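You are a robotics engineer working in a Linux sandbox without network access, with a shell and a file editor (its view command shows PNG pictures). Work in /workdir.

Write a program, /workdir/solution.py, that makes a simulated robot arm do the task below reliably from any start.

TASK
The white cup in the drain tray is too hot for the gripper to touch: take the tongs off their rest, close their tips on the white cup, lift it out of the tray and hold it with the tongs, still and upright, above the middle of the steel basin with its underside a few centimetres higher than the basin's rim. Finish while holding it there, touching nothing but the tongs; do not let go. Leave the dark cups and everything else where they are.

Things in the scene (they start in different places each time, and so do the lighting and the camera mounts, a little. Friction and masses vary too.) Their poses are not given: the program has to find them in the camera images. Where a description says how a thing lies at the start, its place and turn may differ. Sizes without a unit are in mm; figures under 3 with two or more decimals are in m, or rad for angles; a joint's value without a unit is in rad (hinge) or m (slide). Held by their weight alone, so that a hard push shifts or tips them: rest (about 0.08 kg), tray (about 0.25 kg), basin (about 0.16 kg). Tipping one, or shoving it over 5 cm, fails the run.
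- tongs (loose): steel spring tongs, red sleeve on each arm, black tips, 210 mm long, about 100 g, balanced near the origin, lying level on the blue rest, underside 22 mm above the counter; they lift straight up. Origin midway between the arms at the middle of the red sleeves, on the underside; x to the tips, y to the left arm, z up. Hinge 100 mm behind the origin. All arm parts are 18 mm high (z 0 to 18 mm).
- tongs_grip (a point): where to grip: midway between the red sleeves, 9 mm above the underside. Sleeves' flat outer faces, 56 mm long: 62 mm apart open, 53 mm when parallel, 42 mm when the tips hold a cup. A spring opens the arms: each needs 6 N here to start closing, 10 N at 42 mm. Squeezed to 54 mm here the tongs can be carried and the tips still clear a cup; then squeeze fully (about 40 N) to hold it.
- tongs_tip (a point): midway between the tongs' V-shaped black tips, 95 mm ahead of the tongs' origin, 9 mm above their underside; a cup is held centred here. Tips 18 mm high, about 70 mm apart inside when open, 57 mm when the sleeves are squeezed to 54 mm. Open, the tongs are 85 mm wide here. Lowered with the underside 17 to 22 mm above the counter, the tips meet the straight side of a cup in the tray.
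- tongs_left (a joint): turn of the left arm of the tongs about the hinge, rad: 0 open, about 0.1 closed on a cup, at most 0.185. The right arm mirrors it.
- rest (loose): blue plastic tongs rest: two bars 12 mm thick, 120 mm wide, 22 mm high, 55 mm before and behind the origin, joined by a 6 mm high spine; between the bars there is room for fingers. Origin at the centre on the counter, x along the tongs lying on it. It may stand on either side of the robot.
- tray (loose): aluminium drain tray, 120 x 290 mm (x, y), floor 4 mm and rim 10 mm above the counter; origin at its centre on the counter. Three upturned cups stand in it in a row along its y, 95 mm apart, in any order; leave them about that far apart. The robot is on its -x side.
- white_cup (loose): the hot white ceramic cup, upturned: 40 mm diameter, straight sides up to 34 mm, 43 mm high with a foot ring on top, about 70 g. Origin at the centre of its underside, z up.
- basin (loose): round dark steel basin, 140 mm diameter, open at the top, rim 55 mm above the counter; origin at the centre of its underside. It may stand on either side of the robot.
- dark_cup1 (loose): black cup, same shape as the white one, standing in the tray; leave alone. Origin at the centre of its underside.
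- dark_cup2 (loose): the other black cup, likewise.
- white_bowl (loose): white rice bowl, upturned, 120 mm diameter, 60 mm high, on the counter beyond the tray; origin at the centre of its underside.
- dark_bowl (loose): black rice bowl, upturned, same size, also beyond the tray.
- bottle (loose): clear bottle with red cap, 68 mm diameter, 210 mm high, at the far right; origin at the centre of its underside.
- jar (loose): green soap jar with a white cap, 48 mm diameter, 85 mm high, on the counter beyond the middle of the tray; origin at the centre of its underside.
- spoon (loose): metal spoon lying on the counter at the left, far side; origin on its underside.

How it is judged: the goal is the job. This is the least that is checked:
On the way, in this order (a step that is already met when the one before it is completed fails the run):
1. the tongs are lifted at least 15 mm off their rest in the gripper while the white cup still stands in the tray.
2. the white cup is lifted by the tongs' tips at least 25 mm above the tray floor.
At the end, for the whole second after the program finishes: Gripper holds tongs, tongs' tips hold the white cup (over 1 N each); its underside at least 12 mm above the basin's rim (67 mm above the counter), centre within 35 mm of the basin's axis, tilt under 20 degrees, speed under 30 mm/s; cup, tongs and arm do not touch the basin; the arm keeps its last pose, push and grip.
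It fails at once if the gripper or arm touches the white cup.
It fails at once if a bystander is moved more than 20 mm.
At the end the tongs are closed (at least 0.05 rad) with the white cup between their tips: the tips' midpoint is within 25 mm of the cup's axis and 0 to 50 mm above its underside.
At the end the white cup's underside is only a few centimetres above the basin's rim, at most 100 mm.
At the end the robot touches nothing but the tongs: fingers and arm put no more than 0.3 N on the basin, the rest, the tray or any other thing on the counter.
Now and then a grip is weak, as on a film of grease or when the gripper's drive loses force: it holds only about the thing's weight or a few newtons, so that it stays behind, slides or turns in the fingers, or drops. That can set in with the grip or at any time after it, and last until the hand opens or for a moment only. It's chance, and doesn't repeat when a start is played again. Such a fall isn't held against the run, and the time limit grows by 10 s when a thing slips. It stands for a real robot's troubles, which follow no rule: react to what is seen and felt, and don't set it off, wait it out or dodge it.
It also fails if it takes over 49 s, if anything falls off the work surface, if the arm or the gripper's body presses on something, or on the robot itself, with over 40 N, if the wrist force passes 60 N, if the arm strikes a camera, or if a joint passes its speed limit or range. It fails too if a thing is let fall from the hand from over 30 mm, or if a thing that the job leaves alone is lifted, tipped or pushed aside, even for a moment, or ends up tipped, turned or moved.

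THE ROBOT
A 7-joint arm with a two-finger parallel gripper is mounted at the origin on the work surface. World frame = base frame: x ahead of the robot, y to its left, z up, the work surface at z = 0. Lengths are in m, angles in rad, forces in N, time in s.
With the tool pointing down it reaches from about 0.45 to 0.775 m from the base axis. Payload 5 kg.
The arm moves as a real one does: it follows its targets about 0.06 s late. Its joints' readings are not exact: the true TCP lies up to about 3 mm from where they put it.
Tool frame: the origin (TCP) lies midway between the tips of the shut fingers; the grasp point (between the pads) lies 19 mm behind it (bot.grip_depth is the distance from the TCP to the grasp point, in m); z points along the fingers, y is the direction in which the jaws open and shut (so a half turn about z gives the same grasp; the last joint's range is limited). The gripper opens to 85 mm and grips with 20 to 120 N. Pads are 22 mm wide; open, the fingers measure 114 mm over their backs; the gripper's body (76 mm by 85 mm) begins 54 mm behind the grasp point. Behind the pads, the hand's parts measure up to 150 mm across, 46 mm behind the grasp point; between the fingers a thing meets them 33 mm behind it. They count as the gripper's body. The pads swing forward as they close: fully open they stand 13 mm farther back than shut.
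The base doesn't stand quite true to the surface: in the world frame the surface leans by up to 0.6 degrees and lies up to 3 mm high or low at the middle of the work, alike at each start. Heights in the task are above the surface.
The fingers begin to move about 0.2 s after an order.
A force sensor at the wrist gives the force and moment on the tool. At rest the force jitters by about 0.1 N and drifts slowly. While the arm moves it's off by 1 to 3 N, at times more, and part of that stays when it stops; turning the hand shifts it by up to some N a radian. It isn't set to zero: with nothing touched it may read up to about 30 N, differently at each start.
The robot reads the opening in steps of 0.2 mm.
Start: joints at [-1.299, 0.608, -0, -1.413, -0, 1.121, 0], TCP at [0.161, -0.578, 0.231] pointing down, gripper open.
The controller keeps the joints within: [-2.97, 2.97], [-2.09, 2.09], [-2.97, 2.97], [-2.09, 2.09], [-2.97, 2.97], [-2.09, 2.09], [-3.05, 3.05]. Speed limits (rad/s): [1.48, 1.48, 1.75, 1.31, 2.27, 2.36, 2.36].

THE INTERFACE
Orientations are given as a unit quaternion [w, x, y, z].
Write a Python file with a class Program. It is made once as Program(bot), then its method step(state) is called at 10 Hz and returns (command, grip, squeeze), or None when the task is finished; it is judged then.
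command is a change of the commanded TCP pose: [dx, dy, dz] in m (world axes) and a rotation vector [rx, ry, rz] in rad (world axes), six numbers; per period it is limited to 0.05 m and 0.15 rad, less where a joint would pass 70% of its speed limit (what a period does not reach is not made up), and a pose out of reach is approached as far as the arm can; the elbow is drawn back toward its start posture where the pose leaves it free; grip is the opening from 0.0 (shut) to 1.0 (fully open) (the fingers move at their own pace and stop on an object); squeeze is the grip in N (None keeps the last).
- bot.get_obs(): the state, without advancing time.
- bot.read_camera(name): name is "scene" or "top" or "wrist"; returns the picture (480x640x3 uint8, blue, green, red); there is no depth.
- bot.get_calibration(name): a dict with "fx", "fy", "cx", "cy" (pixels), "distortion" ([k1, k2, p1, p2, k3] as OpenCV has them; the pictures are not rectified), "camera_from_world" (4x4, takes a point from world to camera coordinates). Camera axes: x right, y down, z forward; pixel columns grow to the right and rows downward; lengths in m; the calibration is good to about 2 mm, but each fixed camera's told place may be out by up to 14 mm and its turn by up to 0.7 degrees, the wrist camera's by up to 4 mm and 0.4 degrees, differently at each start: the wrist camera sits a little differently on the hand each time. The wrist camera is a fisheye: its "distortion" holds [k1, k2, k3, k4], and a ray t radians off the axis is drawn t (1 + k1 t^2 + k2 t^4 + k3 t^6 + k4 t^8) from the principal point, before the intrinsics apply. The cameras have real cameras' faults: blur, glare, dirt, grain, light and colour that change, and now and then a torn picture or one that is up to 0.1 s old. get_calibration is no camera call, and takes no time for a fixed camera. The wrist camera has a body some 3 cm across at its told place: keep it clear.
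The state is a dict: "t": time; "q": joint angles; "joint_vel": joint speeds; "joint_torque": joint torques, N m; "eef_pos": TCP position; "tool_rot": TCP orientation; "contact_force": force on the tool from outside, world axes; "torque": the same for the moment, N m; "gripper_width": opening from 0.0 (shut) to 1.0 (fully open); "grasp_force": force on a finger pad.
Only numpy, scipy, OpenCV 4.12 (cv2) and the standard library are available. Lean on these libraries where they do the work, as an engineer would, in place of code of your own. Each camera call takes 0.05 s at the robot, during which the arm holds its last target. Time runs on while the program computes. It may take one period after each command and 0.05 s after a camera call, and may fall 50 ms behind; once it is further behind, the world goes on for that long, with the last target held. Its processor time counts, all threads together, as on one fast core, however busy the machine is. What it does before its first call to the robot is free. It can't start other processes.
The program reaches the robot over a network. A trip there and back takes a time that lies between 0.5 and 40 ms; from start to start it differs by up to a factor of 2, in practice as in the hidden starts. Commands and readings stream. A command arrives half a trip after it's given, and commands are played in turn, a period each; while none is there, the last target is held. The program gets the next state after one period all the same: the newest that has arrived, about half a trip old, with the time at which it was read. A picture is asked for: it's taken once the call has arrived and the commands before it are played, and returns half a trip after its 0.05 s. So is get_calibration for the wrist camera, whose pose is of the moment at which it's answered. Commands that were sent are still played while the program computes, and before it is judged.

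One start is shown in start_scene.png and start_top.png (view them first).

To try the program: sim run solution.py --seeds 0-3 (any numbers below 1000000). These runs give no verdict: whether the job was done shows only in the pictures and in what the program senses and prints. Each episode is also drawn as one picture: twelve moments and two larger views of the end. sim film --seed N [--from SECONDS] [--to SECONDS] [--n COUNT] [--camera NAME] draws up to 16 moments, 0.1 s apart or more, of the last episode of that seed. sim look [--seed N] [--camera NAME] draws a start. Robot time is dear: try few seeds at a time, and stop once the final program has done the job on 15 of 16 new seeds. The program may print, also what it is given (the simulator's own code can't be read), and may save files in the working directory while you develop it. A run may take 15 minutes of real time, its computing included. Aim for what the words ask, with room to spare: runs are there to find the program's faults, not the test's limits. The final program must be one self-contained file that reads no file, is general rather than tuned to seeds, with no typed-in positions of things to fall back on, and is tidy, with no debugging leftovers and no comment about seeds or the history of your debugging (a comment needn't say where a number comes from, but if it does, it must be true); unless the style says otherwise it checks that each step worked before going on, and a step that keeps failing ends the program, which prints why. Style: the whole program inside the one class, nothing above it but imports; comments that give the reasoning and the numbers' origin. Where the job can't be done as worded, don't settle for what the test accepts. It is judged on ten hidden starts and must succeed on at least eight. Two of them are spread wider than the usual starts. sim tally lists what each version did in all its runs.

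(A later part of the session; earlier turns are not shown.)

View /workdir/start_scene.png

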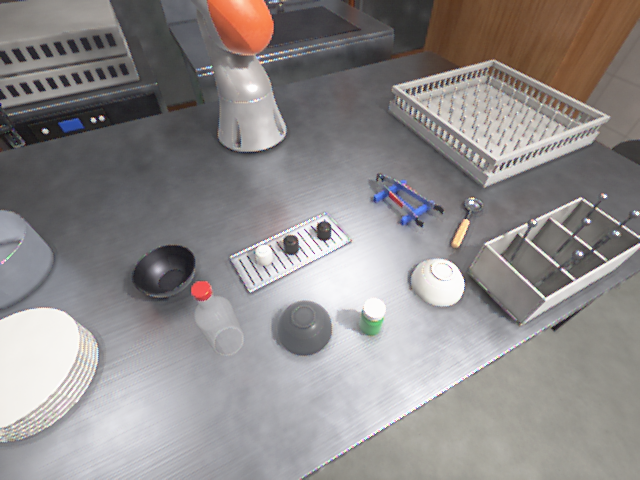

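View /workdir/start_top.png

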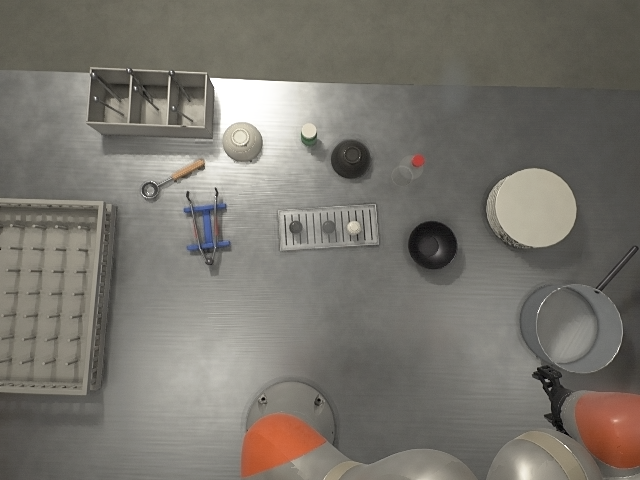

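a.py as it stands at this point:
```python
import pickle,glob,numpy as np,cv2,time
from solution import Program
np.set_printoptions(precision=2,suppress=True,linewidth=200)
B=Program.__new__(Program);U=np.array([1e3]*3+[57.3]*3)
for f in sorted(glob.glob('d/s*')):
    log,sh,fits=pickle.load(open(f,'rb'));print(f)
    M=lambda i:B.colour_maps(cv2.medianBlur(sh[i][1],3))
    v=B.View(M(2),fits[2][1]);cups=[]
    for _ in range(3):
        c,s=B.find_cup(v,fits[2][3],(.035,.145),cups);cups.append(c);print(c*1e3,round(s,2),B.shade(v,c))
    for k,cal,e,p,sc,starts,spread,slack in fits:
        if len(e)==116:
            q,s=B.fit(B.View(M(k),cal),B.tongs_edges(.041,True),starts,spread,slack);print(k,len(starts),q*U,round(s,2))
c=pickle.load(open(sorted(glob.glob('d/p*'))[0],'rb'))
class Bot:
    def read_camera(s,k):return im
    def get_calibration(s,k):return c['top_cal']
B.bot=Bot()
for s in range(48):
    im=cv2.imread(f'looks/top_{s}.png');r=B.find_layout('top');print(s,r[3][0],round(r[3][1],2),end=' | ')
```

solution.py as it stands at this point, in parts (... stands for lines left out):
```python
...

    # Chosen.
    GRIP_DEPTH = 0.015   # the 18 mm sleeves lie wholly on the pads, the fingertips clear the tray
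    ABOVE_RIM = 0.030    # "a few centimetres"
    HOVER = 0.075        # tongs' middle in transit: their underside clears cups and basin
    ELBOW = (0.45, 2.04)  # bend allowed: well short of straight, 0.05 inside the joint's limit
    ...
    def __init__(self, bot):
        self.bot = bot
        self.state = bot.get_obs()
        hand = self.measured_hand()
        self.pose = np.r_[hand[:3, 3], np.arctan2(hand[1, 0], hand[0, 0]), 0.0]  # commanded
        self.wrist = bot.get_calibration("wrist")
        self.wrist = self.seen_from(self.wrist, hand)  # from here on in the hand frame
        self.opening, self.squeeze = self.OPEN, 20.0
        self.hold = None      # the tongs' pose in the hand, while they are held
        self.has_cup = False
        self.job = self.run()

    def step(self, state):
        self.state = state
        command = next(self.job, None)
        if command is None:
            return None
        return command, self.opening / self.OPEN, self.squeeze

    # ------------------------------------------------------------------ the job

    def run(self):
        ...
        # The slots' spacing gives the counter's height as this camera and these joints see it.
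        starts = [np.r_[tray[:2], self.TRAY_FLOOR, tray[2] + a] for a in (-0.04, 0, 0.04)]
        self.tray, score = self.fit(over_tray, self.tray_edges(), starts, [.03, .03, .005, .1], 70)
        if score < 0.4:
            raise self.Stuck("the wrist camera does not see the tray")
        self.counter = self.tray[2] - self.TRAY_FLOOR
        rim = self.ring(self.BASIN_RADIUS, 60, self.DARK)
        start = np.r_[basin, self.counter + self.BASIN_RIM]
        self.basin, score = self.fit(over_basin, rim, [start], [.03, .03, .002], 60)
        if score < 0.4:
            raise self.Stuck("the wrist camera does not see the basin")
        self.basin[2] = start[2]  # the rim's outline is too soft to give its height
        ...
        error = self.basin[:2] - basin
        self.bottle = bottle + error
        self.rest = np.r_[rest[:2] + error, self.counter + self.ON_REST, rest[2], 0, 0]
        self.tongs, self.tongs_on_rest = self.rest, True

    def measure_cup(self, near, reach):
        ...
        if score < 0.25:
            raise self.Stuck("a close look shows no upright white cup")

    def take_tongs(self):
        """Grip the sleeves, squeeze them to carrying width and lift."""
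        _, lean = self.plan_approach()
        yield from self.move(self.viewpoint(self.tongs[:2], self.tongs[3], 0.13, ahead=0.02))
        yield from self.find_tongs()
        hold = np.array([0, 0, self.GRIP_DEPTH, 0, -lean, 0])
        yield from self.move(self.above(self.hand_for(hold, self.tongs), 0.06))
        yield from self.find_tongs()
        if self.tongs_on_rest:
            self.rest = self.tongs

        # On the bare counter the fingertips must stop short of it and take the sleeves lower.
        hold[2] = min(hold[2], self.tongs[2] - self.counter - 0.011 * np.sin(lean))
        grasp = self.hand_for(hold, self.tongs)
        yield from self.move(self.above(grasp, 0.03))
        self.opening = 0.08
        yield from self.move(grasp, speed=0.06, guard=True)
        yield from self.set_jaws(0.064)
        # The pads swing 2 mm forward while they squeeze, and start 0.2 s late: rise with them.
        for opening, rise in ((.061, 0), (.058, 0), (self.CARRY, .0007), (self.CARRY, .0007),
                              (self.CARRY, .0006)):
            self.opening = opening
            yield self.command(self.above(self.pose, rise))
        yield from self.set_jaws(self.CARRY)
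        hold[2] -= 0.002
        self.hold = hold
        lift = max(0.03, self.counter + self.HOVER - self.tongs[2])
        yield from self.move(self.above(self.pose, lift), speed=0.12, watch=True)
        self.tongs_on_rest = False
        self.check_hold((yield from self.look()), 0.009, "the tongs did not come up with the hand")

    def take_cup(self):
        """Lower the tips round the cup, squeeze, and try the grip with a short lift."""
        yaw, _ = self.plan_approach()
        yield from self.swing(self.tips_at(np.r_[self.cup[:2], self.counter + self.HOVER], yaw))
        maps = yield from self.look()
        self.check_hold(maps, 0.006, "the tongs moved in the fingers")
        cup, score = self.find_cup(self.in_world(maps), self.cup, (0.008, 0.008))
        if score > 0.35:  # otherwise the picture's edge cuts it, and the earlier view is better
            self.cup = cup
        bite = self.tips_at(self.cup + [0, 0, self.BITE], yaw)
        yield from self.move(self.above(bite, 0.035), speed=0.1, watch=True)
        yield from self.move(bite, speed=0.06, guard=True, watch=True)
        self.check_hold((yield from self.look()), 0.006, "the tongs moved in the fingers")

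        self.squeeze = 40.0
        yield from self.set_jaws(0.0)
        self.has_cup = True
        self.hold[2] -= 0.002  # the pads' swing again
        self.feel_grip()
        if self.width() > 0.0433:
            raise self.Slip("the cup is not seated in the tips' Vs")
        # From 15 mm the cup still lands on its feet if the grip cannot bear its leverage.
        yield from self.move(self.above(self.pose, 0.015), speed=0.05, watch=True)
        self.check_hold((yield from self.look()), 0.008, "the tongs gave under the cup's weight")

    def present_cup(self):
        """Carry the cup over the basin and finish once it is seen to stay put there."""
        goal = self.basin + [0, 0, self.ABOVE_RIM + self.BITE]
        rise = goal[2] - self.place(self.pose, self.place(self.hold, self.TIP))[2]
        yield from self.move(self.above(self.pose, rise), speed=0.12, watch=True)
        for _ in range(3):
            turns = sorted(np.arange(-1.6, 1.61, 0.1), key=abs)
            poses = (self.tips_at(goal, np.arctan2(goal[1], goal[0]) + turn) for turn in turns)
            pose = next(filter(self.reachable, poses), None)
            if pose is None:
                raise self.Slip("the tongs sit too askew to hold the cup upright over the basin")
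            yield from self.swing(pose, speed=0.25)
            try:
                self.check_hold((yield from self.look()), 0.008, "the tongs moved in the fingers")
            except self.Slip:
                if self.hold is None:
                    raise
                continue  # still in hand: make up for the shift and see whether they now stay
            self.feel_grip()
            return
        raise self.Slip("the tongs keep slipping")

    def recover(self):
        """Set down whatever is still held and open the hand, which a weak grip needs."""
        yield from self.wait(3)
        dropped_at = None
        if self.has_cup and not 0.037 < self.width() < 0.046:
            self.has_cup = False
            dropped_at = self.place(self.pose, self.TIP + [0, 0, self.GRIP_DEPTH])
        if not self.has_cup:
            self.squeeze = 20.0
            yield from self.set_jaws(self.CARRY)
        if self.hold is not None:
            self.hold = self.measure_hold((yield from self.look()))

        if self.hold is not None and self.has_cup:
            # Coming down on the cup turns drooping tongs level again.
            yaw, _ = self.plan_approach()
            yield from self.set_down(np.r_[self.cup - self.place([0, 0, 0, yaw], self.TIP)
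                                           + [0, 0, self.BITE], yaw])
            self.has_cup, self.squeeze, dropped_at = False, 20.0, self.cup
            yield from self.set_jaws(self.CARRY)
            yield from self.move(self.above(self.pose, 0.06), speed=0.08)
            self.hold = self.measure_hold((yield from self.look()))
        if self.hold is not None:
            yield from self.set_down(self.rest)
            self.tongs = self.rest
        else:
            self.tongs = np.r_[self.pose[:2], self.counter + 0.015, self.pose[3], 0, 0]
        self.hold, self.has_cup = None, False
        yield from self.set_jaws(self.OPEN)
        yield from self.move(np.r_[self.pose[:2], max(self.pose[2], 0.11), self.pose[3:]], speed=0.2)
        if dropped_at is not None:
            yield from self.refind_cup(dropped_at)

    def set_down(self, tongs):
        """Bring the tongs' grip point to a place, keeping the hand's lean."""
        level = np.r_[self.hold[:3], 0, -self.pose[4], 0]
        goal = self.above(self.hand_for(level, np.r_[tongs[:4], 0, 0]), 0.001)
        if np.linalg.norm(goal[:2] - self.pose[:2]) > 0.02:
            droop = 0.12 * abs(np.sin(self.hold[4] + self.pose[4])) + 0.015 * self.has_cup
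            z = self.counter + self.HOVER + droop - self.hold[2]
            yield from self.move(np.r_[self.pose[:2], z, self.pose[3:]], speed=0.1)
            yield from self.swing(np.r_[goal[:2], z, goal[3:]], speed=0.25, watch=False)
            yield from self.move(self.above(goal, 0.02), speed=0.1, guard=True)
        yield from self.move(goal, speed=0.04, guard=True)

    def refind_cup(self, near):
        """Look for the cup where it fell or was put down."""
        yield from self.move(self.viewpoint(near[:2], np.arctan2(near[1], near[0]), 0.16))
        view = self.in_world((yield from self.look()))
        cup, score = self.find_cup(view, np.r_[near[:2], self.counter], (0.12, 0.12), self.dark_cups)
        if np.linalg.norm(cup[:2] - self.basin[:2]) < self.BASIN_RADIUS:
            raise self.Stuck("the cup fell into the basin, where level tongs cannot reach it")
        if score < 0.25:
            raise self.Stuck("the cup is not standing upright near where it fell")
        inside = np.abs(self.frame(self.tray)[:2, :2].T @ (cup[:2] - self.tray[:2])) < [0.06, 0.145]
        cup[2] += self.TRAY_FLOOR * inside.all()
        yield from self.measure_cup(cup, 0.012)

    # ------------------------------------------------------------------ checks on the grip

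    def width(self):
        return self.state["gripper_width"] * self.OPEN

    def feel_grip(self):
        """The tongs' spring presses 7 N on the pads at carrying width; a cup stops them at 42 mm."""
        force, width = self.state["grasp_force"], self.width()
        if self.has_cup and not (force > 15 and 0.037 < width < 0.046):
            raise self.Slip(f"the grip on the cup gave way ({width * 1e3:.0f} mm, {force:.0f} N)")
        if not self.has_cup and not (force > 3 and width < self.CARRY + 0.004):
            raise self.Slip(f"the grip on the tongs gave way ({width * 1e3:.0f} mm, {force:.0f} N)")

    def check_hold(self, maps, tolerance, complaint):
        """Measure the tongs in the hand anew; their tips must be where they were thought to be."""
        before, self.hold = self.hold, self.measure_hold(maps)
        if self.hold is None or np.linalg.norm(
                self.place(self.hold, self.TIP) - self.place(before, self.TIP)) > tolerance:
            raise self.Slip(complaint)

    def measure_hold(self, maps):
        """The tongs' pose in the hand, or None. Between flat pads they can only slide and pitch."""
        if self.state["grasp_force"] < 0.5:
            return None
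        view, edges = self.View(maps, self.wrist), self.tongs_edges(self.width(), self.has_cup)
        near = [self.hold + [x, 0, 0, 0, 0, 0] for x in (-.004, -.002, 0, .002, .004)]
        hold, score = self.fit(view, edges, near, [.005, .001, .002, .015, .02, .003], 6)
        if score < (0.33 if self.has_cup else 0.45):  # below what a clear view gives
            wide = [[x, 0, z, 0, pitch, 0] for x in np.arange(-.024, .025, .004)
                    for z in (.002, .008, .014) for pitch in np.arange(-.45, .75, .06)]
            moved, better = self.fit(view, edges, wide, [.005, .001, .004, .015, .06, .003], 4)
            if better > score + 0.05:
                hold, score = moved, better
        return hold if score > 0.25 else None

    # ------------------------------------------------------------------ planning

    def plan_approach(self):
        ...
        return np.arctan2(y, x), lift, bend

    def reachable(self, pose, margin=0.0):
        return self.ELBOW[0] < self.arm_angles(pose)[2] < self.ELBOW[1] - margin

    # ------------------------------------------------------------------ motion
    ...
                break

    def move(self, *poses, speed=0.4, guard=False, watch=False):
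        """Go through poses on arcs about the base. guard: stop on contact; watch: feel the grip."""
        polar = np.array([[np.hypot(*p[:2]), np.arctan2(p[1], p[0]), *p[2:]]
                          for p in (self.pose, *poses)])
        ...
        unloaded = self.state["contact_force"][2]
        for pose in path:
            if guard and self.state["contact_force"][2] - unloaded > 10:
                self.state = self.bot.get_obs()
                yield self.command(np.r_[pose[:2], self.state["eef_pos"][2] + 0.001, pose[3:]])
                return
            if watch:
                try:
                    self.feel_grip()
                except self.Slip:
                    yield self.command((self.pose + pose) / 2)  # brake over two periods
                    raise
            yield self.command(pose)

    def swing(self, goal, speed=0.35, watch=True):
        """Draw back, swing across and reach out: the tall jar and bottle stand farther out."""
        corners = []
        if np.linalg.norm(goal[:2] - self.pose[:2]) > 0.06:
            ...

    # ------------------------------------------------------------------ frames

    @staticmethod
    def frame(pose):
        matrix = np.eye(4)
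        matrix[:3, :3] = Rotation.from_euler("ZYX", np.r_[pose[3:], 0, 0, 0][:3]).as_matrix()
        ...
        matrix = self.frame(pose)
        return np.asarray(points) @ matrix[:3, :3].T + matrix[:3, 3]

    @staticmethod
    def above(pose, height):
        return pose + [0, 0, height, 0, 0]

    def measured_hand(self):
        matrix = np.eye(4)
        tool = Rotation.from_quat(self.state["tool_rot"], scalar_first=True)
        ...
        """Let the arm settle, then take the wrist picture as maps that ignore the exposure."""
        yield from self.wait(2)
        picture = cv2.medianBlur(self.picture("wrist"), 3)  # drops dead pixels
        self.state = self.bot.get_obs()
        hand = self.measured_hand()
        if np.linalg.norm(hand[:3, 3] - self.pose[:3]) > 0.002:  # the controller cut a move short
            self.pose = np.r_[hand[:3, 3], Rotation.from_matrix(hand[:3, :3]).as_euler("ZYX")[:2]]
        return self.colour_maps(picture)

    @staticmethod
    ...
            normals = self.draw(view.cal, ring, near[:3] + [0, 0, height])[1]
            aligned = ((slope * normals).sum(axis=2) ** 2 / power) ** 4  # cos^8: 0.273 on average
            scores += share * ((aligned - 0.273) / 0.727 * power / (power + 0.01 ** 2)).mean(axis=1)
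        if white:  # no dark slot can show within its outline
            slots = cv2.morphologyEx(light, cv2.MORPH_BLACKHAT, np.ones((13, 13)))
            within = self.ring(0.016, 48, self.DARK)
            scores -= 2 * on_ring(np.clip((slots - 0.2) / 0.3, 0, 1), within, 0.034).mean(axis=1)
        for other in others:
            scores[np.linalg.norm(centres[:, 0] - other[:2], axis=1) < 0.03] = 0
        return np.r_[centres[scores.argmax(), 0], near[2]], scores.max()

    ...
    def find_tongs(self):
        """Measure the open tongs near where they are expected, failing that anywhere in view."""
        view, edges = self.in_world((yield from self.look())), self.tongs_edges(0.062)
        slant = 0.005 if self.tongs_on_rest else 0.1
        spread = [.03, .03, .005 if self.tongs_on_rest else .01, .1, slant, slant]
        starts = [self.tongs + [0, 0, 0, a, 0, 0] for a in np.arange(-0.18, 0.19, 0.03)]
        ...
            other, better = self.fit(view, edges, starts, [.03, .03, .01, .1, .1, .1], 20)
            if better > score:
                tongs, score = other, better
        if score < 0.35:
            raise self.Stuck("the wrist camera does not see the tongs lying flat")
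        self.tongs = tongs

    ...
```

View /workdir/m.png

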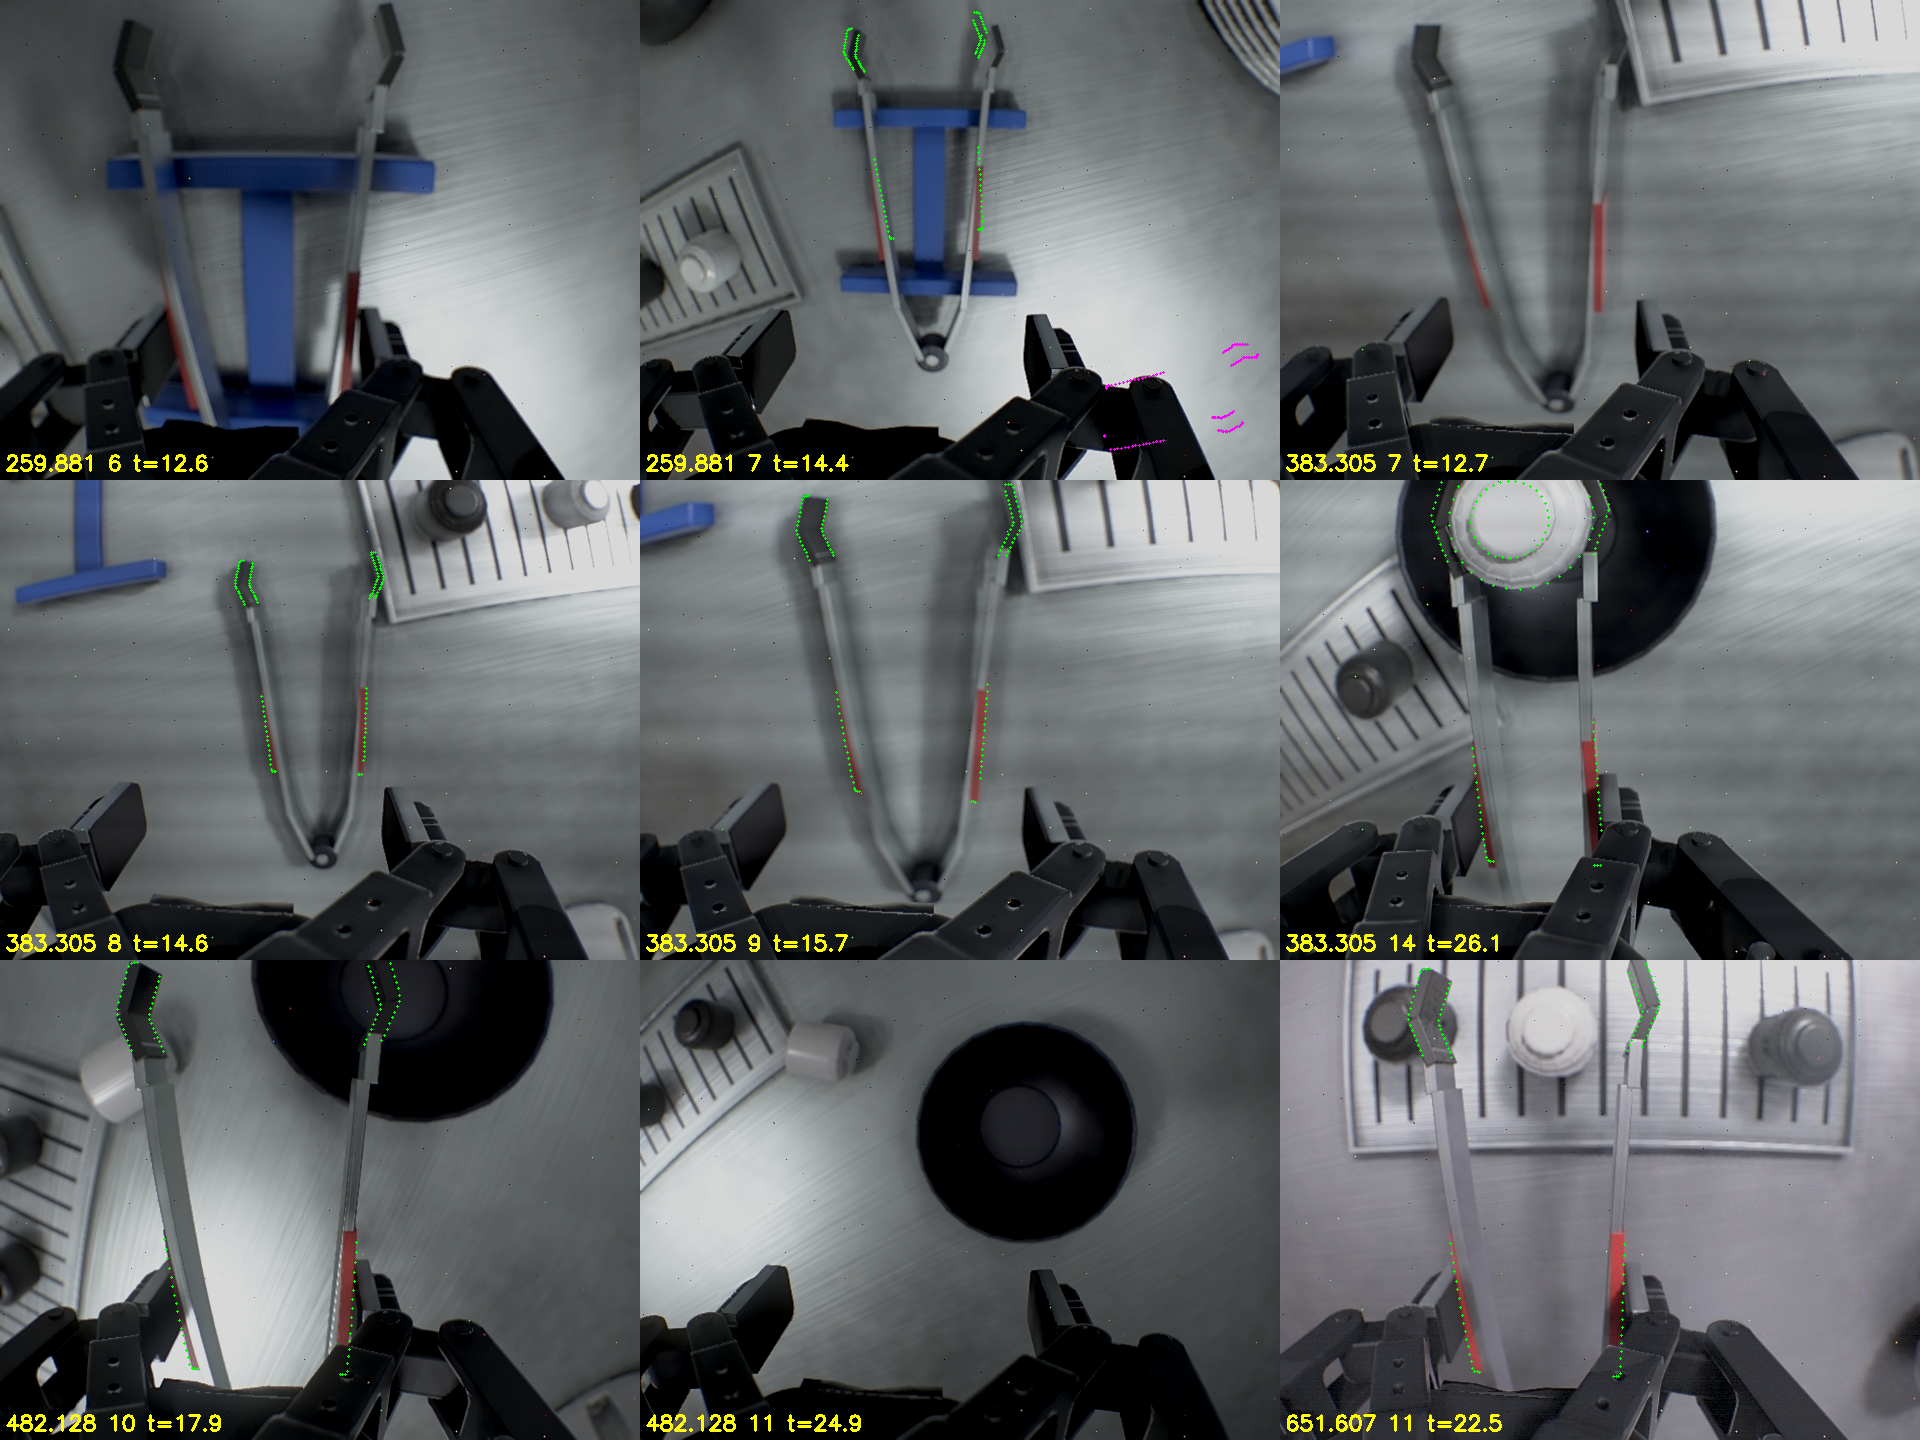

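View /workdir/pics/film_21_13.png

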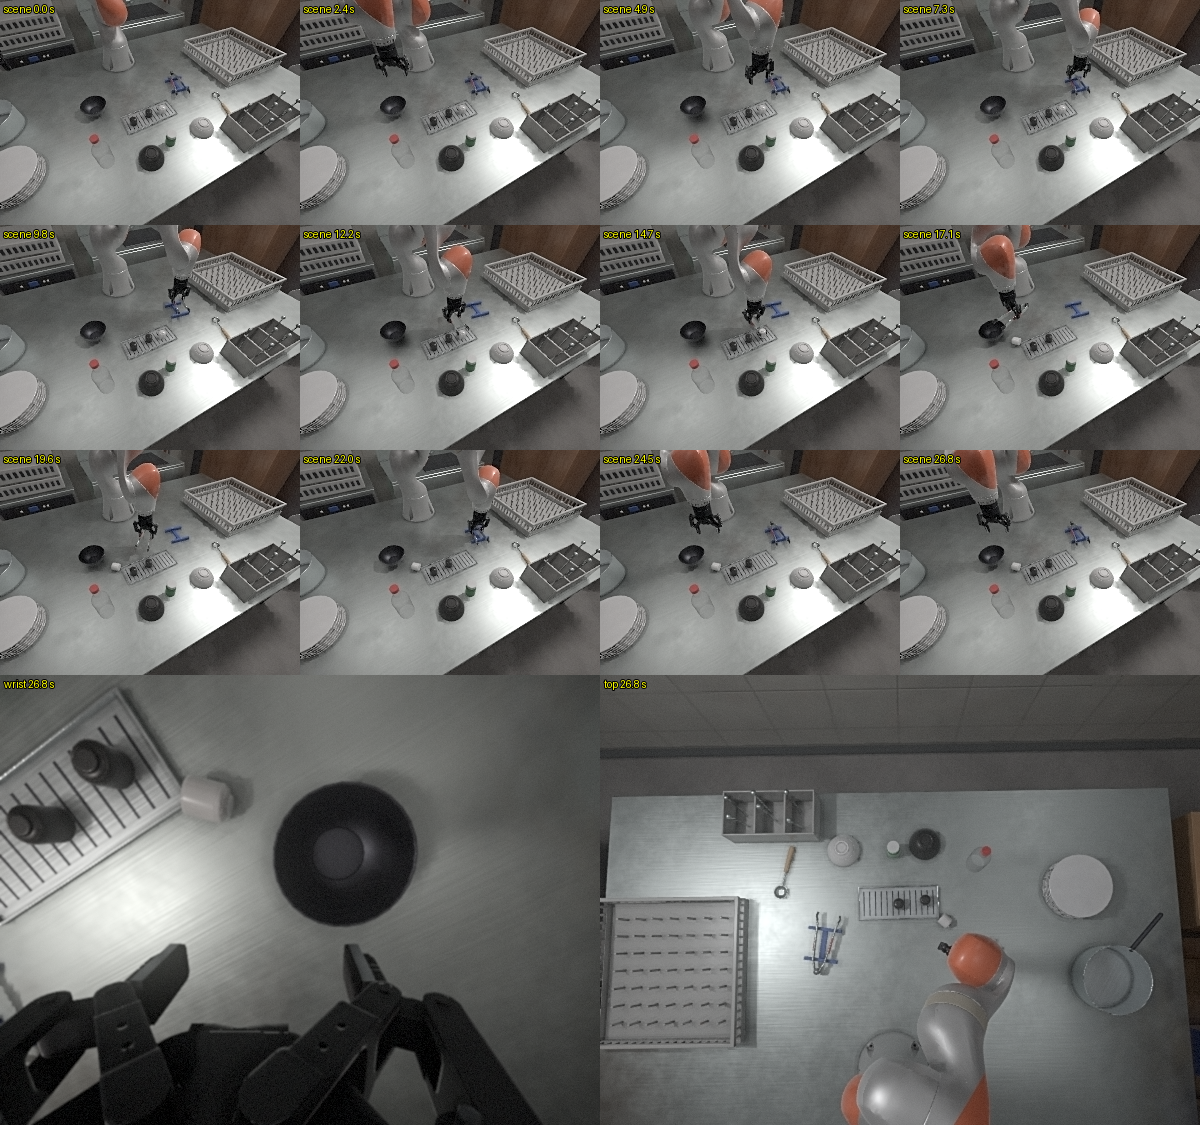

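```bash
cd /workdir; python3 - <<'E'
s=open('solution.py').read()
def rep(a,b,n=1):
    global s
    assert s.count(a)==n,(a,s.count(a))
    s=s.replace(a,b)
def sec(a,b,new):
    global s
    i=s.index(a);j=s.index(b,i);s=s[:i]+new+s[j:]
rep("ABOVE_RIM = 0.030 ","ABOVE_RIM = 0.033 ")
rep('''        self.has_cup = False
        self.job''','''        self.has_cup = False
        self.tongs_felt = self.cup_felt = None  # where each last was while the fingers felt it
        self.job''')
rep('''        self.state = state
        command''','''        self.state = state
        if self.hold is not None and self.feels_tongs():
            hand = self.measured_pose()
            self.tongs_felt = np.r_[self.place(hand, self.hold[:3]), hand[3]]
            if self.has_cup and self.feels_cup():
                self.cup_felt = self.place(hand, self.place(self.hold, self.TIP))
        command''')
sec("        hand = self.measured_hand()\n        self.pose = np.r_","        self.opening, self.squeeze",'''        self.pose = self.measured_pose()  # from here on the commanded pose
        self.wrist = self.seen_from(bot.get_calibration("wrist"), self.frame(self.pose))  # in hand
''')
sec("    def measured_hand(self):","    @staticmethod\n    def seen_from",'''    def measured_pose(self):
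        tool = Rotation.from_quat(self.state["tool_rot"], scalar_first=True)
        hand = tool * Rotation.from_rotvec([np.pi, 0, 0])
        return np.r_[self.state["eef_pos"], hand.as_euler("ZYX")[:2]]

''')
sec("        hand = self.measured_hand()\n        if np.linalg","        return self.colour_maps(picture)",'''        if np.linalg.norm(self.state["eef_pos"] - self.pose[:3]) > 0.002:
            self.pose = self.measured_pose()  # the controller cut a move short
''')
rep("self.tongs, self.tongs_on_rest = self.rest, True","self.tongs, self.undisturbed = self.rest, True")
sec("    def take_tongs(self):","    def present_cup",'''    def take_tongs(self):
        """Grip the sleeves, squeeze them to carrying width and lift."""
        on_rest = np.linalg.norm(self.tongs[:2] - self.rest[:2]) < 0.02
        yield from self.move(self.viewpoint(self.tongs[:2], self.tongs[3], 0.13 if on_rest else 0.18,
                                            ahead=0.02))
        yield from self.find_tongs()
        holds = (np.array([0, 0, self.GRIP_DEPTH, 0, -lean, 0])
                 for lean in np.arange(self.plan_approach()[1], 0.45, 0.02))
        hold = next((h for h in holds if self.reachable(self.hand_for(h, self.tongs))), None)
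        if hold is None:
            raise self.Stuck("the tongs lie out of reach")
        yield from self.move(self.above(self.hand_for(hold, self.tongs), 0.06))
        yield from self.find_tongs()
        if self.undisturbed:
            self.rest, self.undisturbed = self.tongs, False
        fingers = self.place(self.tongs, [[0, 0.05, 0], [0, -0.05, 0]])
        if np.linalg.norm(fingers[:, :2] - self.cup[:2], axis=1).min() < self.CUP_RADIUS + 0.02:
            raise self.Stuck("the tongs lie too near the hot cup to be gripped")

        # On the bare counter the fingertips must stop short of it and take the sleeves lower.
        hold[2] = min(hold[2], self.tongs[2] - self.counter - 0.011 * abs(np.sin(hold[4])))
        grasp = self.hand_for(hold, self.tongs)
        yield from self.move(self.above(grasp, 0.03))
        self.opening = 0.08
        if not (yield from self.move(grasp, speed=0.06, guard=True)):
            raise self.Slip("the fingers met something on the way down")
        yield from self.set_jaws(0.064)
        # The pads swing 2 mm forward while they squeeze, and start 0.2 s late: rise with them.
        for opening, rise in ((.061, 0), (.058, 0), (self.CARRY, .0007), (self.CARRY, .0007),
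                              (self.CARRY, .0006)):
            self.opening = opening
            yield self.command(self.above(self.pose, rise))
        yield from self.set_jaws(self.CARRY)
        self.hold = hold - [0, 0, 0.002, 0, 0, 0]
        lift = max(0.03, self.counter + self.HOVER - self.tongs[2])
        yield from self.move(self.above(self.pose, lift), speed=0.12, watch=True)
        self.hold = self.check_hold((yield from self.look()), "the tongs slid as they were lifted")

    def take_cup(self):
        """Lower the tips round the cup, squeeze, and try the grip with a short lift."""
        yaw, _ = self.plan_approach()
        yield from self.swing(self.tips_at(np.r_[self.cup[:2], self.counter + self.HOVER], yaw))
        maps = yield from self.look()
        self.hold = self.check_hold(maps, "the tongs moved in the fingers")
        self.update_cup(maps, 0.015)
        bite = self.tips_at(self.cup + [0, 0, self.BITE], yaw)
        yield from self.move(self.above(bite, 0.035), speed=0.1, watch=True)
        if not (yield from self.move(bite, speed=0.06, guard=True, watch=True)):
            raise self.Slip("the tongs met something on the way down")
        self.check_hold((yield from self.look()), "the tongs moved in the fingers")

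        self.squeeze = 40.0
        yield from self.set_jaws(0.0)
        self.has_cup, self.cup_felt = True, self.cup
        self.hold[2] -= 0.001  # the pads' swing again
        self.feel_grip()
        if self.width() > 0.0433:  # 41 mm when seated, 44 mm when caught by the tips' ends
            raise self.Slip("the cup is not seated in the tips' Vs")
        # From 15 mm the cup still lands on its feet if the grip cannot bear its leverage.
        yield from self.move(self.above(self.pose, 0.015), speed=0.05, watch=True)
        self.check_hold((yield from self.look()), "the tongs gave under the cup's weight")

    def update_cup(self, maps, reach):
        """Place the cup from between the tips, unless the picture's edge cuts off too much of it."""
        cup, score = self.find_cup(self.in_world(maps), self.cup, (reach, reach))
        if score > 0.35:
            self.cup = cup
        return score > 0.35

''')
rep('self.check_hold((yield from self.look()), 0.008, "the tongs moved in the fingers")','self.check_hold((yield from self.look()), "the tongs moved in the fingers")')
sec("    def recover(self):","    def measure_hold",'''    def recover(self):
        """Set down whatever is still held and open the hand, which a weak grip needs."""
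        yield from self.wait(2)
        cup_astray = self.has_cup
        if self.has_cup and self.feels_cup():
            self.hold = self.measure_hold((yield from self.look()))
            yaw, _ = self.plan_approach()
            yield from self.set_down(np.r_[self.cup + [0, 0, self.BITE]
                                           - self.place([0, 0, 0, yaw], self.TIP), yaw])
        self.has_cup, self.squeeze = False, 20.0
        if self.hold is not None:
            yield from self.set_jaws(self.CARRY)
            clear = max(self.pose[2], self.counter + self.HOVER - self.hold[2])
            yield from self.move(np.r_[self.pose[:2], clear, self.pose[3:]], speed=0.1)
            maps = yield from self.look()
            if cup_astray and np.linalg.norm(self.cup_felt[:2] - self.cup[:2]) < 0.04:
                cup_astray = not self.update_cup(maps, 0.03)
            self.hold = self.measure_hold(maps)
            yield from self.set_down(self.rest)
        if self.tongs_felt is not None:
            self.tongs = np.r_[self.tongs_felt, 0, 0]
        self.hold = self.tongs_felt = None
        yield from self.set_jaws(self.OPEN)
        yield from self.move(np.r_[self.pose[:2], max(self.pose[2], 0.11), self.pose[3:]], speed=0.2)
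        if cup_astray:
            yield from self.refind_cup(self.cup_felt)

    def set_down(self, tongs):
        """Bring the tongs, if they are still in the hand, to a pose [x, y, z, yaw].

        The hand leans to hold them as level as its reach allows; landing levels them fully.
        """
        if not self.feels_tongs():
            return
        for pitch in np.linspace(self.hold[4], -self.pose[4], 10):
            goal = self.hand_for(np.r_[self.hold[:3], 0, pitch], np.r_[tongs[:4], 0]) + [0, 0, .001, 0, 0]
            if self.reachable(goal):
                break
        if np.linalg.norm(goal[:2] - self.pose[:2]) > 0.02:
            droop = 0.12 * abs(np.sin(self.hold[4] + self.pose[4])) + 0.015 * self.has_cup
            z = max(self.pose[2], self.counter + self.HOVER + droop - self.hold[2])
            yield from self.move(np.r_[self.pose[:2], z, self.pose[3:]], speed=0.1)
            yield from self.swing(np.r_[goal[:2], z, goal[3:]], speed=0.3, watch=False)
            if not self.feels_tongs():
                return
            yield from self.move(self.above(goal, 0.015), speed=0.1, guard=True)
        yield from self.move(goal, speed=0.04, guard=True)

    def refind_cup(self, near):
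        """Look for the cup round where it fell."""
        yield from self.move(self.viewpoint(near[:2], np.arctan2(near[1], near[0]), 0.18))
        view = self.in_world((yield from self.look()))
        cup, score = self.find_cup(view, np.r_[near[:2], self.counter], (0.12, 0.12), self.dark_cups)
        if score < 0.25:
            raise self.Stuck("the cup fell and does not stand upright; the tongs cannot right it")
        if np.linalg.norm(cup[:2] - self.basin[:2]) < self.BASIN_RADIUS:
            raise self.Stuck("the cup fell into the basin, where level tongs cannot reach it")
        inside = np.abs(self.frame(self.tray)[:2, :2].T @ (cup[:2] - self.tray[:2])) < [0.06, 0.145]
        cup[2] += self.TRAY_FLOOR * inside.all()
        yield from self.measure_cup(cup, 0.012)

    # ------------------------------------------------------------------ checks on the grip

    def width(self):
        return self.state["gripper_width"] * self.OPEN

    def feels_tongs(self):
        return self.state["grasp_force"] > 0.5

    def feels_cup(self):
        """A cup stops the sleeves at about 42 mm; empty tongs shut much farther."""
        return self.feels_tongs() and 0.037 < self.width() < 0.046

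    def feel_grip(self):
        """Raise Slip unless the fingers feel a firm grip: 40 N with the cup, else the spring's 7 N."""
        force, width = self.state["grasp_force"], self.width()
        if self.has_cup and not (force > 15 and self.feels_cup()):
            raise self.Slip(f"the grip on the cup gave way ({width * 1e3:.0f} mm, {force:.0f} N)")
        if not self.has_cup and not (force > 3 and width < self.CARRY + 0.004):
            raise self.Slip(f"the grip on the tongs gave way ({width * 1e3:.0f} mm, {force:.0f} N)")

    def check_hold(self, maps, complaint):
        """The tongs' pose in the hand; raises Slip if their tips have strayed by over 8 mm."""
        self.feel_grip()
        hold = self.measure_hold(maps)
        if np.linalg.norm(self.place(hold, self.TIP) - self.place(self.hold, self.TIP)) > 0.008:
            self.hold = hold
            raise self.Slip(complaint)
        return hold

''')
sec("    def measure_hold","    # ------------------------------------------------------------------ planning",'''    def measure_hold(self, maps):
        """The tongs' pose in the hand. Between flat pads they can only slide and pitch."""
        view, edges = self.View(maps, self.wrist), self.tongs_edges(self.width(), self.has_cup)
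        near = [self.hold + [x, 0, 0, 0, 0, 0] for x in (-.004, -.002, 0, .002, .004)]
        hold, score = self.fit(view, edges, near, [.005, .001, .002, .015, .02, .003], 6)
        if self.feels_tongs() and score < (0.35 if self.has_cup else 0.45):  # less than a clear view
            wide = [[x, 0, z, 0, pitch, 0] for x in np.arange(-.024, .025, .004)
                    for z in (.002, .008, .014) for pitch in np.arange(-.45, .75, .06)]
            moved, better = self.fit(view, edges, wide, [.005, .001, .004, .015, .06, .003], 4)
            if better > score + 0.07:
                return moved
        return hold if score > 0.2 else self.hold.copy()

''')
rep('''                if self.hold is None:
                    raise
                continue  # still in hand: make up for the shift and see whether they now stay
            self.feel_grip()
            return
''','''                self.feel_grip()
                continue  # still held firmly: make up for the shift and see whether they now stay
            return
''')
rep('''        return self.ELBOW[0] < self.arm_angles(pose)[2] < self.ELBOW[1] - margin''','''        """Whether the elbow stays in its range and the wrist bent, clear of its singularity."""
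        _, lift, bend = self.arm_angles(pose)
        return self.ELBOW[0] < bend < self.ELBOW[1] - margin and np.pi - lift - bend + pose[4] > 0.25''')
rep('''"""Go through poses on arcs about the base. guard: stop on contact; watch: feel the grip."""''','''"""Go through poses on arcs about the base; return whether the last one was reached.

        guard: stop when something pushes back from below. watch: feel the grip all the way.
        """''')
rep('''                self.state = self.bot.get_obs()
                yield self.command(np.r_[pose[:2], self.state["eef_pos"][2] + 0.001, pose[3:]])
                return
''','''                yield self.command(self.above(self.measured_pose(), 0.001))
                return False
''')
rep('''            yield self.command(pose)

''','''            yield self.command(pose)
        return True

''')
sec("        slant = 0.005 if","        if score < 0.35:\n            raise self.Stuck(\"the wrist camera does not see the tongs",'''        slant = 0.005 if self.undisturbed else 0.1
        starts = [self.tongs + [0, 0, 0, a, 0, 0] for a in np.arange(-0.18, 0.19, 0.03)]
        tongs, score = self.fit(view, edges, starts, [.03, .03, .01, .1, slant, slant], 30)
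        if score < 0.6:
            # Two red stripes; weaker reds are the lens's colour fringes.
            xy = self.grid(self.tongs[:2], (0.2, 0.2), 0.001)
            red = np.clip(self.plan_view(view, self.RED, xy, self.counter + 0.03) - 0.2, 0, 0.4)
            red = cv2.GaussianBlur(cv2.morphologyEx(red, cv2.MORPH_OPEN, np.ones((2, 2))), (0, 0), 2)
            (x, y, yaw), _ = self.match(
                red[::2, ::2], xy[::2, ::2], lambda x, y: (abs(x) < 0.028) & (abs(abs(y) - 0.029) < 0.005),
                (0.05, 0.05), self.tongs[3] + np.arange(-1.55, 1.6, 0.1), 0.2)
            starts = [[x, y, self.counter + z, yaw + a, pitch, 0] for z in (0.009, 0.02, 0.031, 0.045)
                      for a in np.arange(-0.2, 0.21, 0.04) for pitch in (-0.2, 0, 0.2)]
            other, better = self.fit(view, edges, starts, [.03, .03, .01, .1, .1, .1], 20)
            if better > score:
                tongs, score = other, better
''')
rep("        if score < 0.35:\n            raise self.Stuck(\"the wrist camera does not see the tongs","        if score < 0.4:\n            raise self.Stuck(\"the wrist camera does not see the tongs")
rep('''        if white:  # no dark slot can show within its outline
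''','''        if white:  # no dark slot can show within its outline, and it is no darker than the scene
''')
rep('''within, 0.034).mean(axis=1)
''','''within, 0.034).mean(axis=1)
            scores -= np.maximum(np.median(light[:300]) - 0.5 - on_ring(light, within, 0.034).mean(1), 0)
''')
open('solution.py','w').write(s)
E
cat > a.py <<'E'
import pickle,glob,numpy as np,cv2,time
from solution import Program
np.set_printoptions(precision=1,suppress=True,linewidth=200)
U=np.array([1e3]*3+[57.3]*3);rng=np.random.default_rng(0)
class T(Program):
    def __init__(s):pass
    def look(s):
        return s.m
        yield
    def fit(s,*a):
        r=super().fit(*a);s.sc.append(round(float(r[1]),2));return r
B=T()
for f in sorted(glob.glob('d/s*'))[4:]:
    log,sh,fits=pickle.load(open(f,'rb'));print(f)
    M=lambda i:B.colour_maps(cv2.medianBlur(sh[i][1],3));B.wrist=sh[-1][2];B.counter=fits[2][3][2]-.004
    ft=[x for x in fits if len(x[2])==108 and len(x[5])==13]
    for k,cal,e,p,sc,*_ in ft[0::2]:
        B.m=M(k);B.pose=sh[k][4];B.undisturbed=False;B.tongs=p+[.07,-.06,.04,.5,0,0];B.sc=[]
        try: list(B.find_tongs());print('  tongs',(B.tongs-p)*U,B.sc)
        except Exception as ex: print('  FAIL',ex,B.sc)
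    ref=None
    for k,cal,e,p,sc,st,*_ in fits:
        if len(st)==5:
            B.m=M(k);B.state=sh[k][3];B.has_cup=len(e)==140
            if not B.has_cup and sc>.5: ref=p
            o=[]
            for d in (0,.12,-.3):
                B.hold=ref-[0,0,.001*B.has_cup,0,d,0];B.sc=[];h=B.measure_hold(B.m);o+=[(B.place(h,B.TIP)-B.place(ref-[0,0,.001*B.has_cup,0,0,0],B.TIP))*1e3,B.sc]
            print('  ',k,B.has_cup,*o)
E
python3 a.py
```

```text
d/s1799218957.155.pkl
  tongs [ 0.1 -0.2 -0.1  0.  -0.7 -2.3] [0.05, 0.74]
   6 False [-0.   0.   0.1] [0.65] [-0.  0.  0.] [0.34, 0.65] [-0.  0.  0.] [0.2, 0.65]
   7 False [-0.   0.   0.1] [0.66] [ 0.7 -0.8 -4.6] [0.31, 0.53] [ 0.7 -0.8 -4.6] [0.16, 0.53]
   8 False [-0. -0.  2.] [0.59] [ 0.  -0.   1.8] [0.39, 0.58] [ 0.  -0.   1.8] [0.16, 0.58]
   9 True [-0.1 -0.4  2.1] [0.39] [-0.2 -0.1  4.4] [0.31, 0.39] [-0.2 -0.1  4.4] [0.24, 0.39]
   10 True [-0.9 -0.   2.5] [0.45] [-0.9 -0.4  3.6] [0.32, 0.46] [-0.9 -0.4  3.6] [0.22, 0.46]
d/s1799219060.424.pkl
  tongs [-0.1 -0.1  0.1  0.1 -1.  -2.5] [0.11, 0.71]
   6 False [-0.1  0.   0.1] [0.57] [-2.2  1.3  9. ] [0.46] [-0.  0. -0.] [0.08, 0.57]
   7 False [-0.  0. -0.] [0.54] [ 0.  -0.  -0.1] [0.34, 0.54] [ 0.  -0.  -0.1] [0.1, 0.54]
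   8 False [-0.3 -0.3  1.4] [0.5] [-0.1 -0.1  0.9] [0.36, 0.47] [-0.1 -0.1  0.9] [0.08, 0.47]
   9 True [-1.9 -0.5  3.8] [0.43] [-1.6 -0.9  6.9] [0.31, 0.4] [-1.6 -0.9  6.9] [0.23, 0.4]
   10 True [-1.1 -0.5  3.7] [0.4] [-0.4 -0.7  8.5] [0.36] [-1.1 -0.6  3.7] [0.2, 0.39]
d/s1799219060.876.pkl
  tongs [ 0.3 -0.2  1.9  0.2  1.6 -0.4] [0.03, 0.71]
   6 False [-0. -0.  0.] [0.63] [-0. -0.  0.] [0.43, 0.63] [-0. -0.  0.] [0.27, 0.63]
   7 False [ 0.  0. -0.] [0.52] [ 0. -0. -0.] [0.38, 0.52] [ 0. -0. -0.] [0.23, 0.52]
   8 False [-0.  0.  2.] [0.54] [-0.  0.  2.] [0.41, 0.55] [-0.  0.  2.] [0.28, 0.55]
   9 True [-1.2 -1.   3.9] [0.38] [-1.3 -1.   4.2] [0.25, 0.39] [-1.3 -1.   4.2] [0.09, 0.39]
   10 True [-0.9 -1.   4.8] [0.41] [-0.4 -0.9  8.1] [0.4] [-0.9 -1.1  4.9] [0.17, 0.41]
d/s1799219061.733.pkl
  tongs [ 0.1 -0.1  0.4  0.  -0.1 -1.5] [0.02, 0.67]
   6 False [-0.1  0.   0.1] [0.62] [-0.  0.  0.] [0.43, 0.62] [-0.  0.  0.] [0.27, 0.62]
   7 False [ 0.1 -0.   0.1] [0.53] [-1.7  1.2 13. ] [0.5] [ 0. -0. -0.] [0.18, 0.53]
   8 False [ 1.6 -0.9  1.1] [0.4, 0.4] [-0.2 -1.1  2.4] [0.27, 0.4] [-0.2 -1.1  2.4] [0.1, 0.4]
   9 True [-1.1 -0.8  4.9] [0.4] [-1.  -1.1  7. ] [0.39] [-1.  -1.   6.1] [0.14, 0.4]
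   10 True [-1.2 -0.7  4.1] [0.39] [-0.6 -1.3  8.8] [0.34, 0.37] [-1.1 -0.7  5.3] [0.17, 0.37]
d/s1799219069.018.pkl
  tongs [ 0.2 -0.2  1.1  0.1  1.1 -0.9] [0.06, 0.72]
   6 False [-0. -0.  0.] [0.64] [-1.9  1.4 11.5] [0.51] [ 0. -0. -0.] [0.28, 0.64]
   7 False [-0.  0.  0.] [0.57] [-2.2  1.3 10.4] [0.52] [-0.  0.  0.] [0.29, 0.57]
   8 False [-0.1  0.   0.1] [0.38, 0.38] [-2.   1.1  9.1] [0.4, 0.38] [-5.1  0.1  8.7] [0.27, 0.38]
   9 True [-0.9 -0.9  4.3] [0.42] [-0.8 -0.9  4.8] [0.29, 0.43] [-0.8 -0.9  4.8] [0.24, 0.43]
   10 True [-0.8 -0.7  3.8] [0.45] [-0.6 -0.7  5.6] [0.42] [-0.8 -0.7  4.2] [0.23, 0.45]
d/s1799219148.686.pkl
  tongs [ 0.1 -0.2  0.5  0.1 -0.6 -2.7] [0.03, 0.75]
   6 False [-0.1 -0.   0.1] [0.64] [-0. -0.  0.] [0.42, 0.63] [-0. -0.  0.] [0.12, 0.63]
   7 False [-0.  0.  0.] [0.61] [ 0.   0.  -0.2] [0.33, 0.62] [ 0.   0.  -0.2] [0.27, 0.62]
   8 False [-0.3  0.2  0.6] [0.46] [-0.3  0.2  0.5] [0.3, 0.47] [-0.3  0.2  0.5] [0.36, 0.47]
   9 True [-1.1 -0.8  3.3] [0.4] [-0.5 -1.4  6.9] [0.34, 0.4] [-1.1 -0.8  4. ] [0.25, 0.4]
   10 True [-1.2 -1.   3.2] [0.42] [-0.1 -0.6  6. ] [0.37] [-1.3 -1.1  3.7] [0.21, 0.43]
d/s1799219149.951.pkl
  tongs [-0.1  0.1 -0.1 -0.  -0.2  0.9] [0.08, 0.66]
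   6 False [ 0. -0. -0.] [0.65] [-2.   1.3 12.3] [0.53] [0. 0. 0.] [0.26, 0.65]
   7 False [ 0.  0. -0.] [0.62] [-0.  0.  0.] [0.41, 0.62] [-0.  0.  0.] [0.11, 0.62]
   8 False [-0.  0.  2.] [0.51] [-0.   0.   1.9] [0.41, 0.51] [-0.   0.   1.9] [0.32, 0.51]
   9 True [-0.4 -0.4  3.7] [0.47] [-0.5 -0.5  4. ] [0.28, 0.47] [-0.5 -0.5  4. ] [0.28, 0.47]
   10 True [-0.7 -0.5  5.5] [0.49] [-0.6 -0.5  6.9] [0.45] [-0.7 -0.6  5.7] [0.26, 0.49]
d/s1799219150.800.pkl
  tongs [-0.2 -0.3 -0.5  0.2 -1.6 -3.1] [0.07, 0.67]
   6 False [-0.  -0.   0.1] [0.53] [-0.  0.  0.] [0.35, 0.54] [-0.  0.  0.] [0.23, 0.54]
   7 False [-0.   0.   0.1] [0.58] [-0.  0. -0.] [0.41, 0.58] [-0.  0. -0.] [0.02, 0.58]
   8 False [-0.2  0.1 -0.1] [0.49] [-0.1  0.1 -0.3] [0.33, 0.49] [-0.1  0.1 -0.3] [0.17, 0.49]
   9 True [-0.5 -0.9  5.6] [0.4] [-1.1 -1.   6.8] [0.41] [-0.6 -0.9  6. ] [0.17, 0.41]
   10 True [-0.6 -0.3  2.7] [0.4] [-0.7 -0.2  4.6] [0.39] [-0.7 -0.2  3. ] [0.2, 0.41]
d/s1799219259.881.pkl
  tongs [-0.  -0.2  0.6  0.1 -0.1 -2.6] [0.05, 0.73]
  tongs [-10.1   3.4  22.1  -5.6   0.1  -2.7] [0.05, 0.74]
d/s1799219383.305.pkl
  tongs [-0.1 -0.2  0.1  0.1 -1.1 -3. ] [0.05, 0.76]
  tongs [-0.1  0.  -0.2  0.  -0.3 -0.1] [0.05, 0.66]
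   6 False [-0.1  0.   0.1] [0.62] [ 0. -0.  0.] [0.35, 0.6] [ 0. -0.  0.] [0.25, 0.6]
   10 False [-0.3  0.1 -0.1] [0.65] [-0.4  0.1  0.2] [0.65] [-0.   0.  -0.1] [0.2, 0.65]
   11 False [-0.   0.   0.1] [0.68] [ 0.  -0.  -0.1] [0.36, 0.68] [ 0.  -0.  -0.1] [0.27, 0.68]
   12 False [-0.  0.  2.] [0.57] [-0.  -0.1  2. ] [0.39, 0.59] [-0.  -0.1  2. ] [0.28, 0.59]
   13 True [-0.1  0.5  2.7] [0.42] [-0.2  0.2  3.9] [0.31, 0.42] [-0.2  0.2  3.9] [0.22, 0.42]
   14 True [0.2 0.6 3.2] [0.42] [0.3 0.6 3.5] [0.35, 0.42] [0.3 0.6 3.5] [0.26, 0.42]
d/s1799219482.128.pkl
  tongs [-0.2 -0.1 -0.6  0.1 -1.5 -2.2] [0.06, 0.75]
   6 False [ 0.  -0.   0.1] [0.67] [ 3.  -0.7  5.9] [0.48] [-0. -0.  0.] [0.24, 0.67]
   7 False [-0.   0.   0.1] [0.64] [ 0.  -0.  -0.1] [0.37, 0.63] [ 0.  -0.  -0.1] [0.17, 0.63]
   8 False [-0.  -0.   2.1] [0.56] [-0.1 -0.   2.3] [0.55] [-0.  -0.   1.9] [0.2, 0.54]
   9 True [-0.8 -0.7  4. ] [0.41] [-0.8 -0.9  7. ] [0.39] [-0.3 -0.8  4. ] [0.19, 0.39]
   10 False [-0.  -0.   0.1] [0.54] [-0.1  0.  -0.1] [0.26, 0.54] [-0.1  0.  -0.1] [0.21, 0.54]
d/s1799219651.607.pkl
  tongs [ 0.2 -0.1  1.3  0.2  0.9 -1. ] [0.06, 0.76]
  tongs [-0.  0. -0. -0. -0.  0.] [0.07, 0.76]
   6 False [-0.  0.  0.] [0.71] [-3.1  1.4 11.5] [0.46] [-0.  0.  0.] [0.28, 0.71]
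   7 False [ 0.3 -0.2 -0.4] [0.48] [-3.1  1.3 10.4] [0.42, 0.48] [ 1.5 -0.5 -6.5] [0.24, 0.48]
   8 False [ 0. -0.  2.] [0.63] [ 0. -0.  2.] [0.38, 0.63] [ 0. -0.  2.] [0.28, 0.63]
   9 True [-0.5 -0.8  4.9] [0.44] [-0.4 -1.   5.9] [0.3, 0.43] [-0.4 -1.   5.9] [0.19, 0.43]
   10 True [-0.5 -0.7  3.5] [0.34, 0.38] [-2. -1.  6.] [0.26, 0.38] [-2. -1.  6.] [0.2, 0.38]
   11 False [ 0.2 -0.2  2.1] [0.47] [-1.7  0.8 10. ] [0.44, 0.5] [ 1.2 -0.8 -4. ] [0.16, 0.5]
   16 False [-0.   0.   0.1] [0.71] [-3.   1.4 11.3] [0.47] [0. 0. 0.] [0.27, 0.71]
   17 False [ 0.4 -0.2 -0.3] [0.49] [ 1.4 -0.5 -6.6] [0.41, 0.48] [ 1.4 -0.5 -6.6] [0.18, 0.48]
   18 False [ 0. -0.  2.] [0.61] [ 0. -0.  2.] [0.4, 0.62] [ 0. -0.  2.] [0.28, 0.62]
   19 True [-0.6 -0.8  5. ] [0.43] [-3.2 -0.8 10.9] [0.36] [-0.5 -1.1  6.2] [0.22, 0.43]
   20 True [-0.6 -0.6  3.7] [0.43] [-0.3 -0.3  5.5] [0.39] [-0.7 -0.7  4.1] [0.18, 0.43]
```

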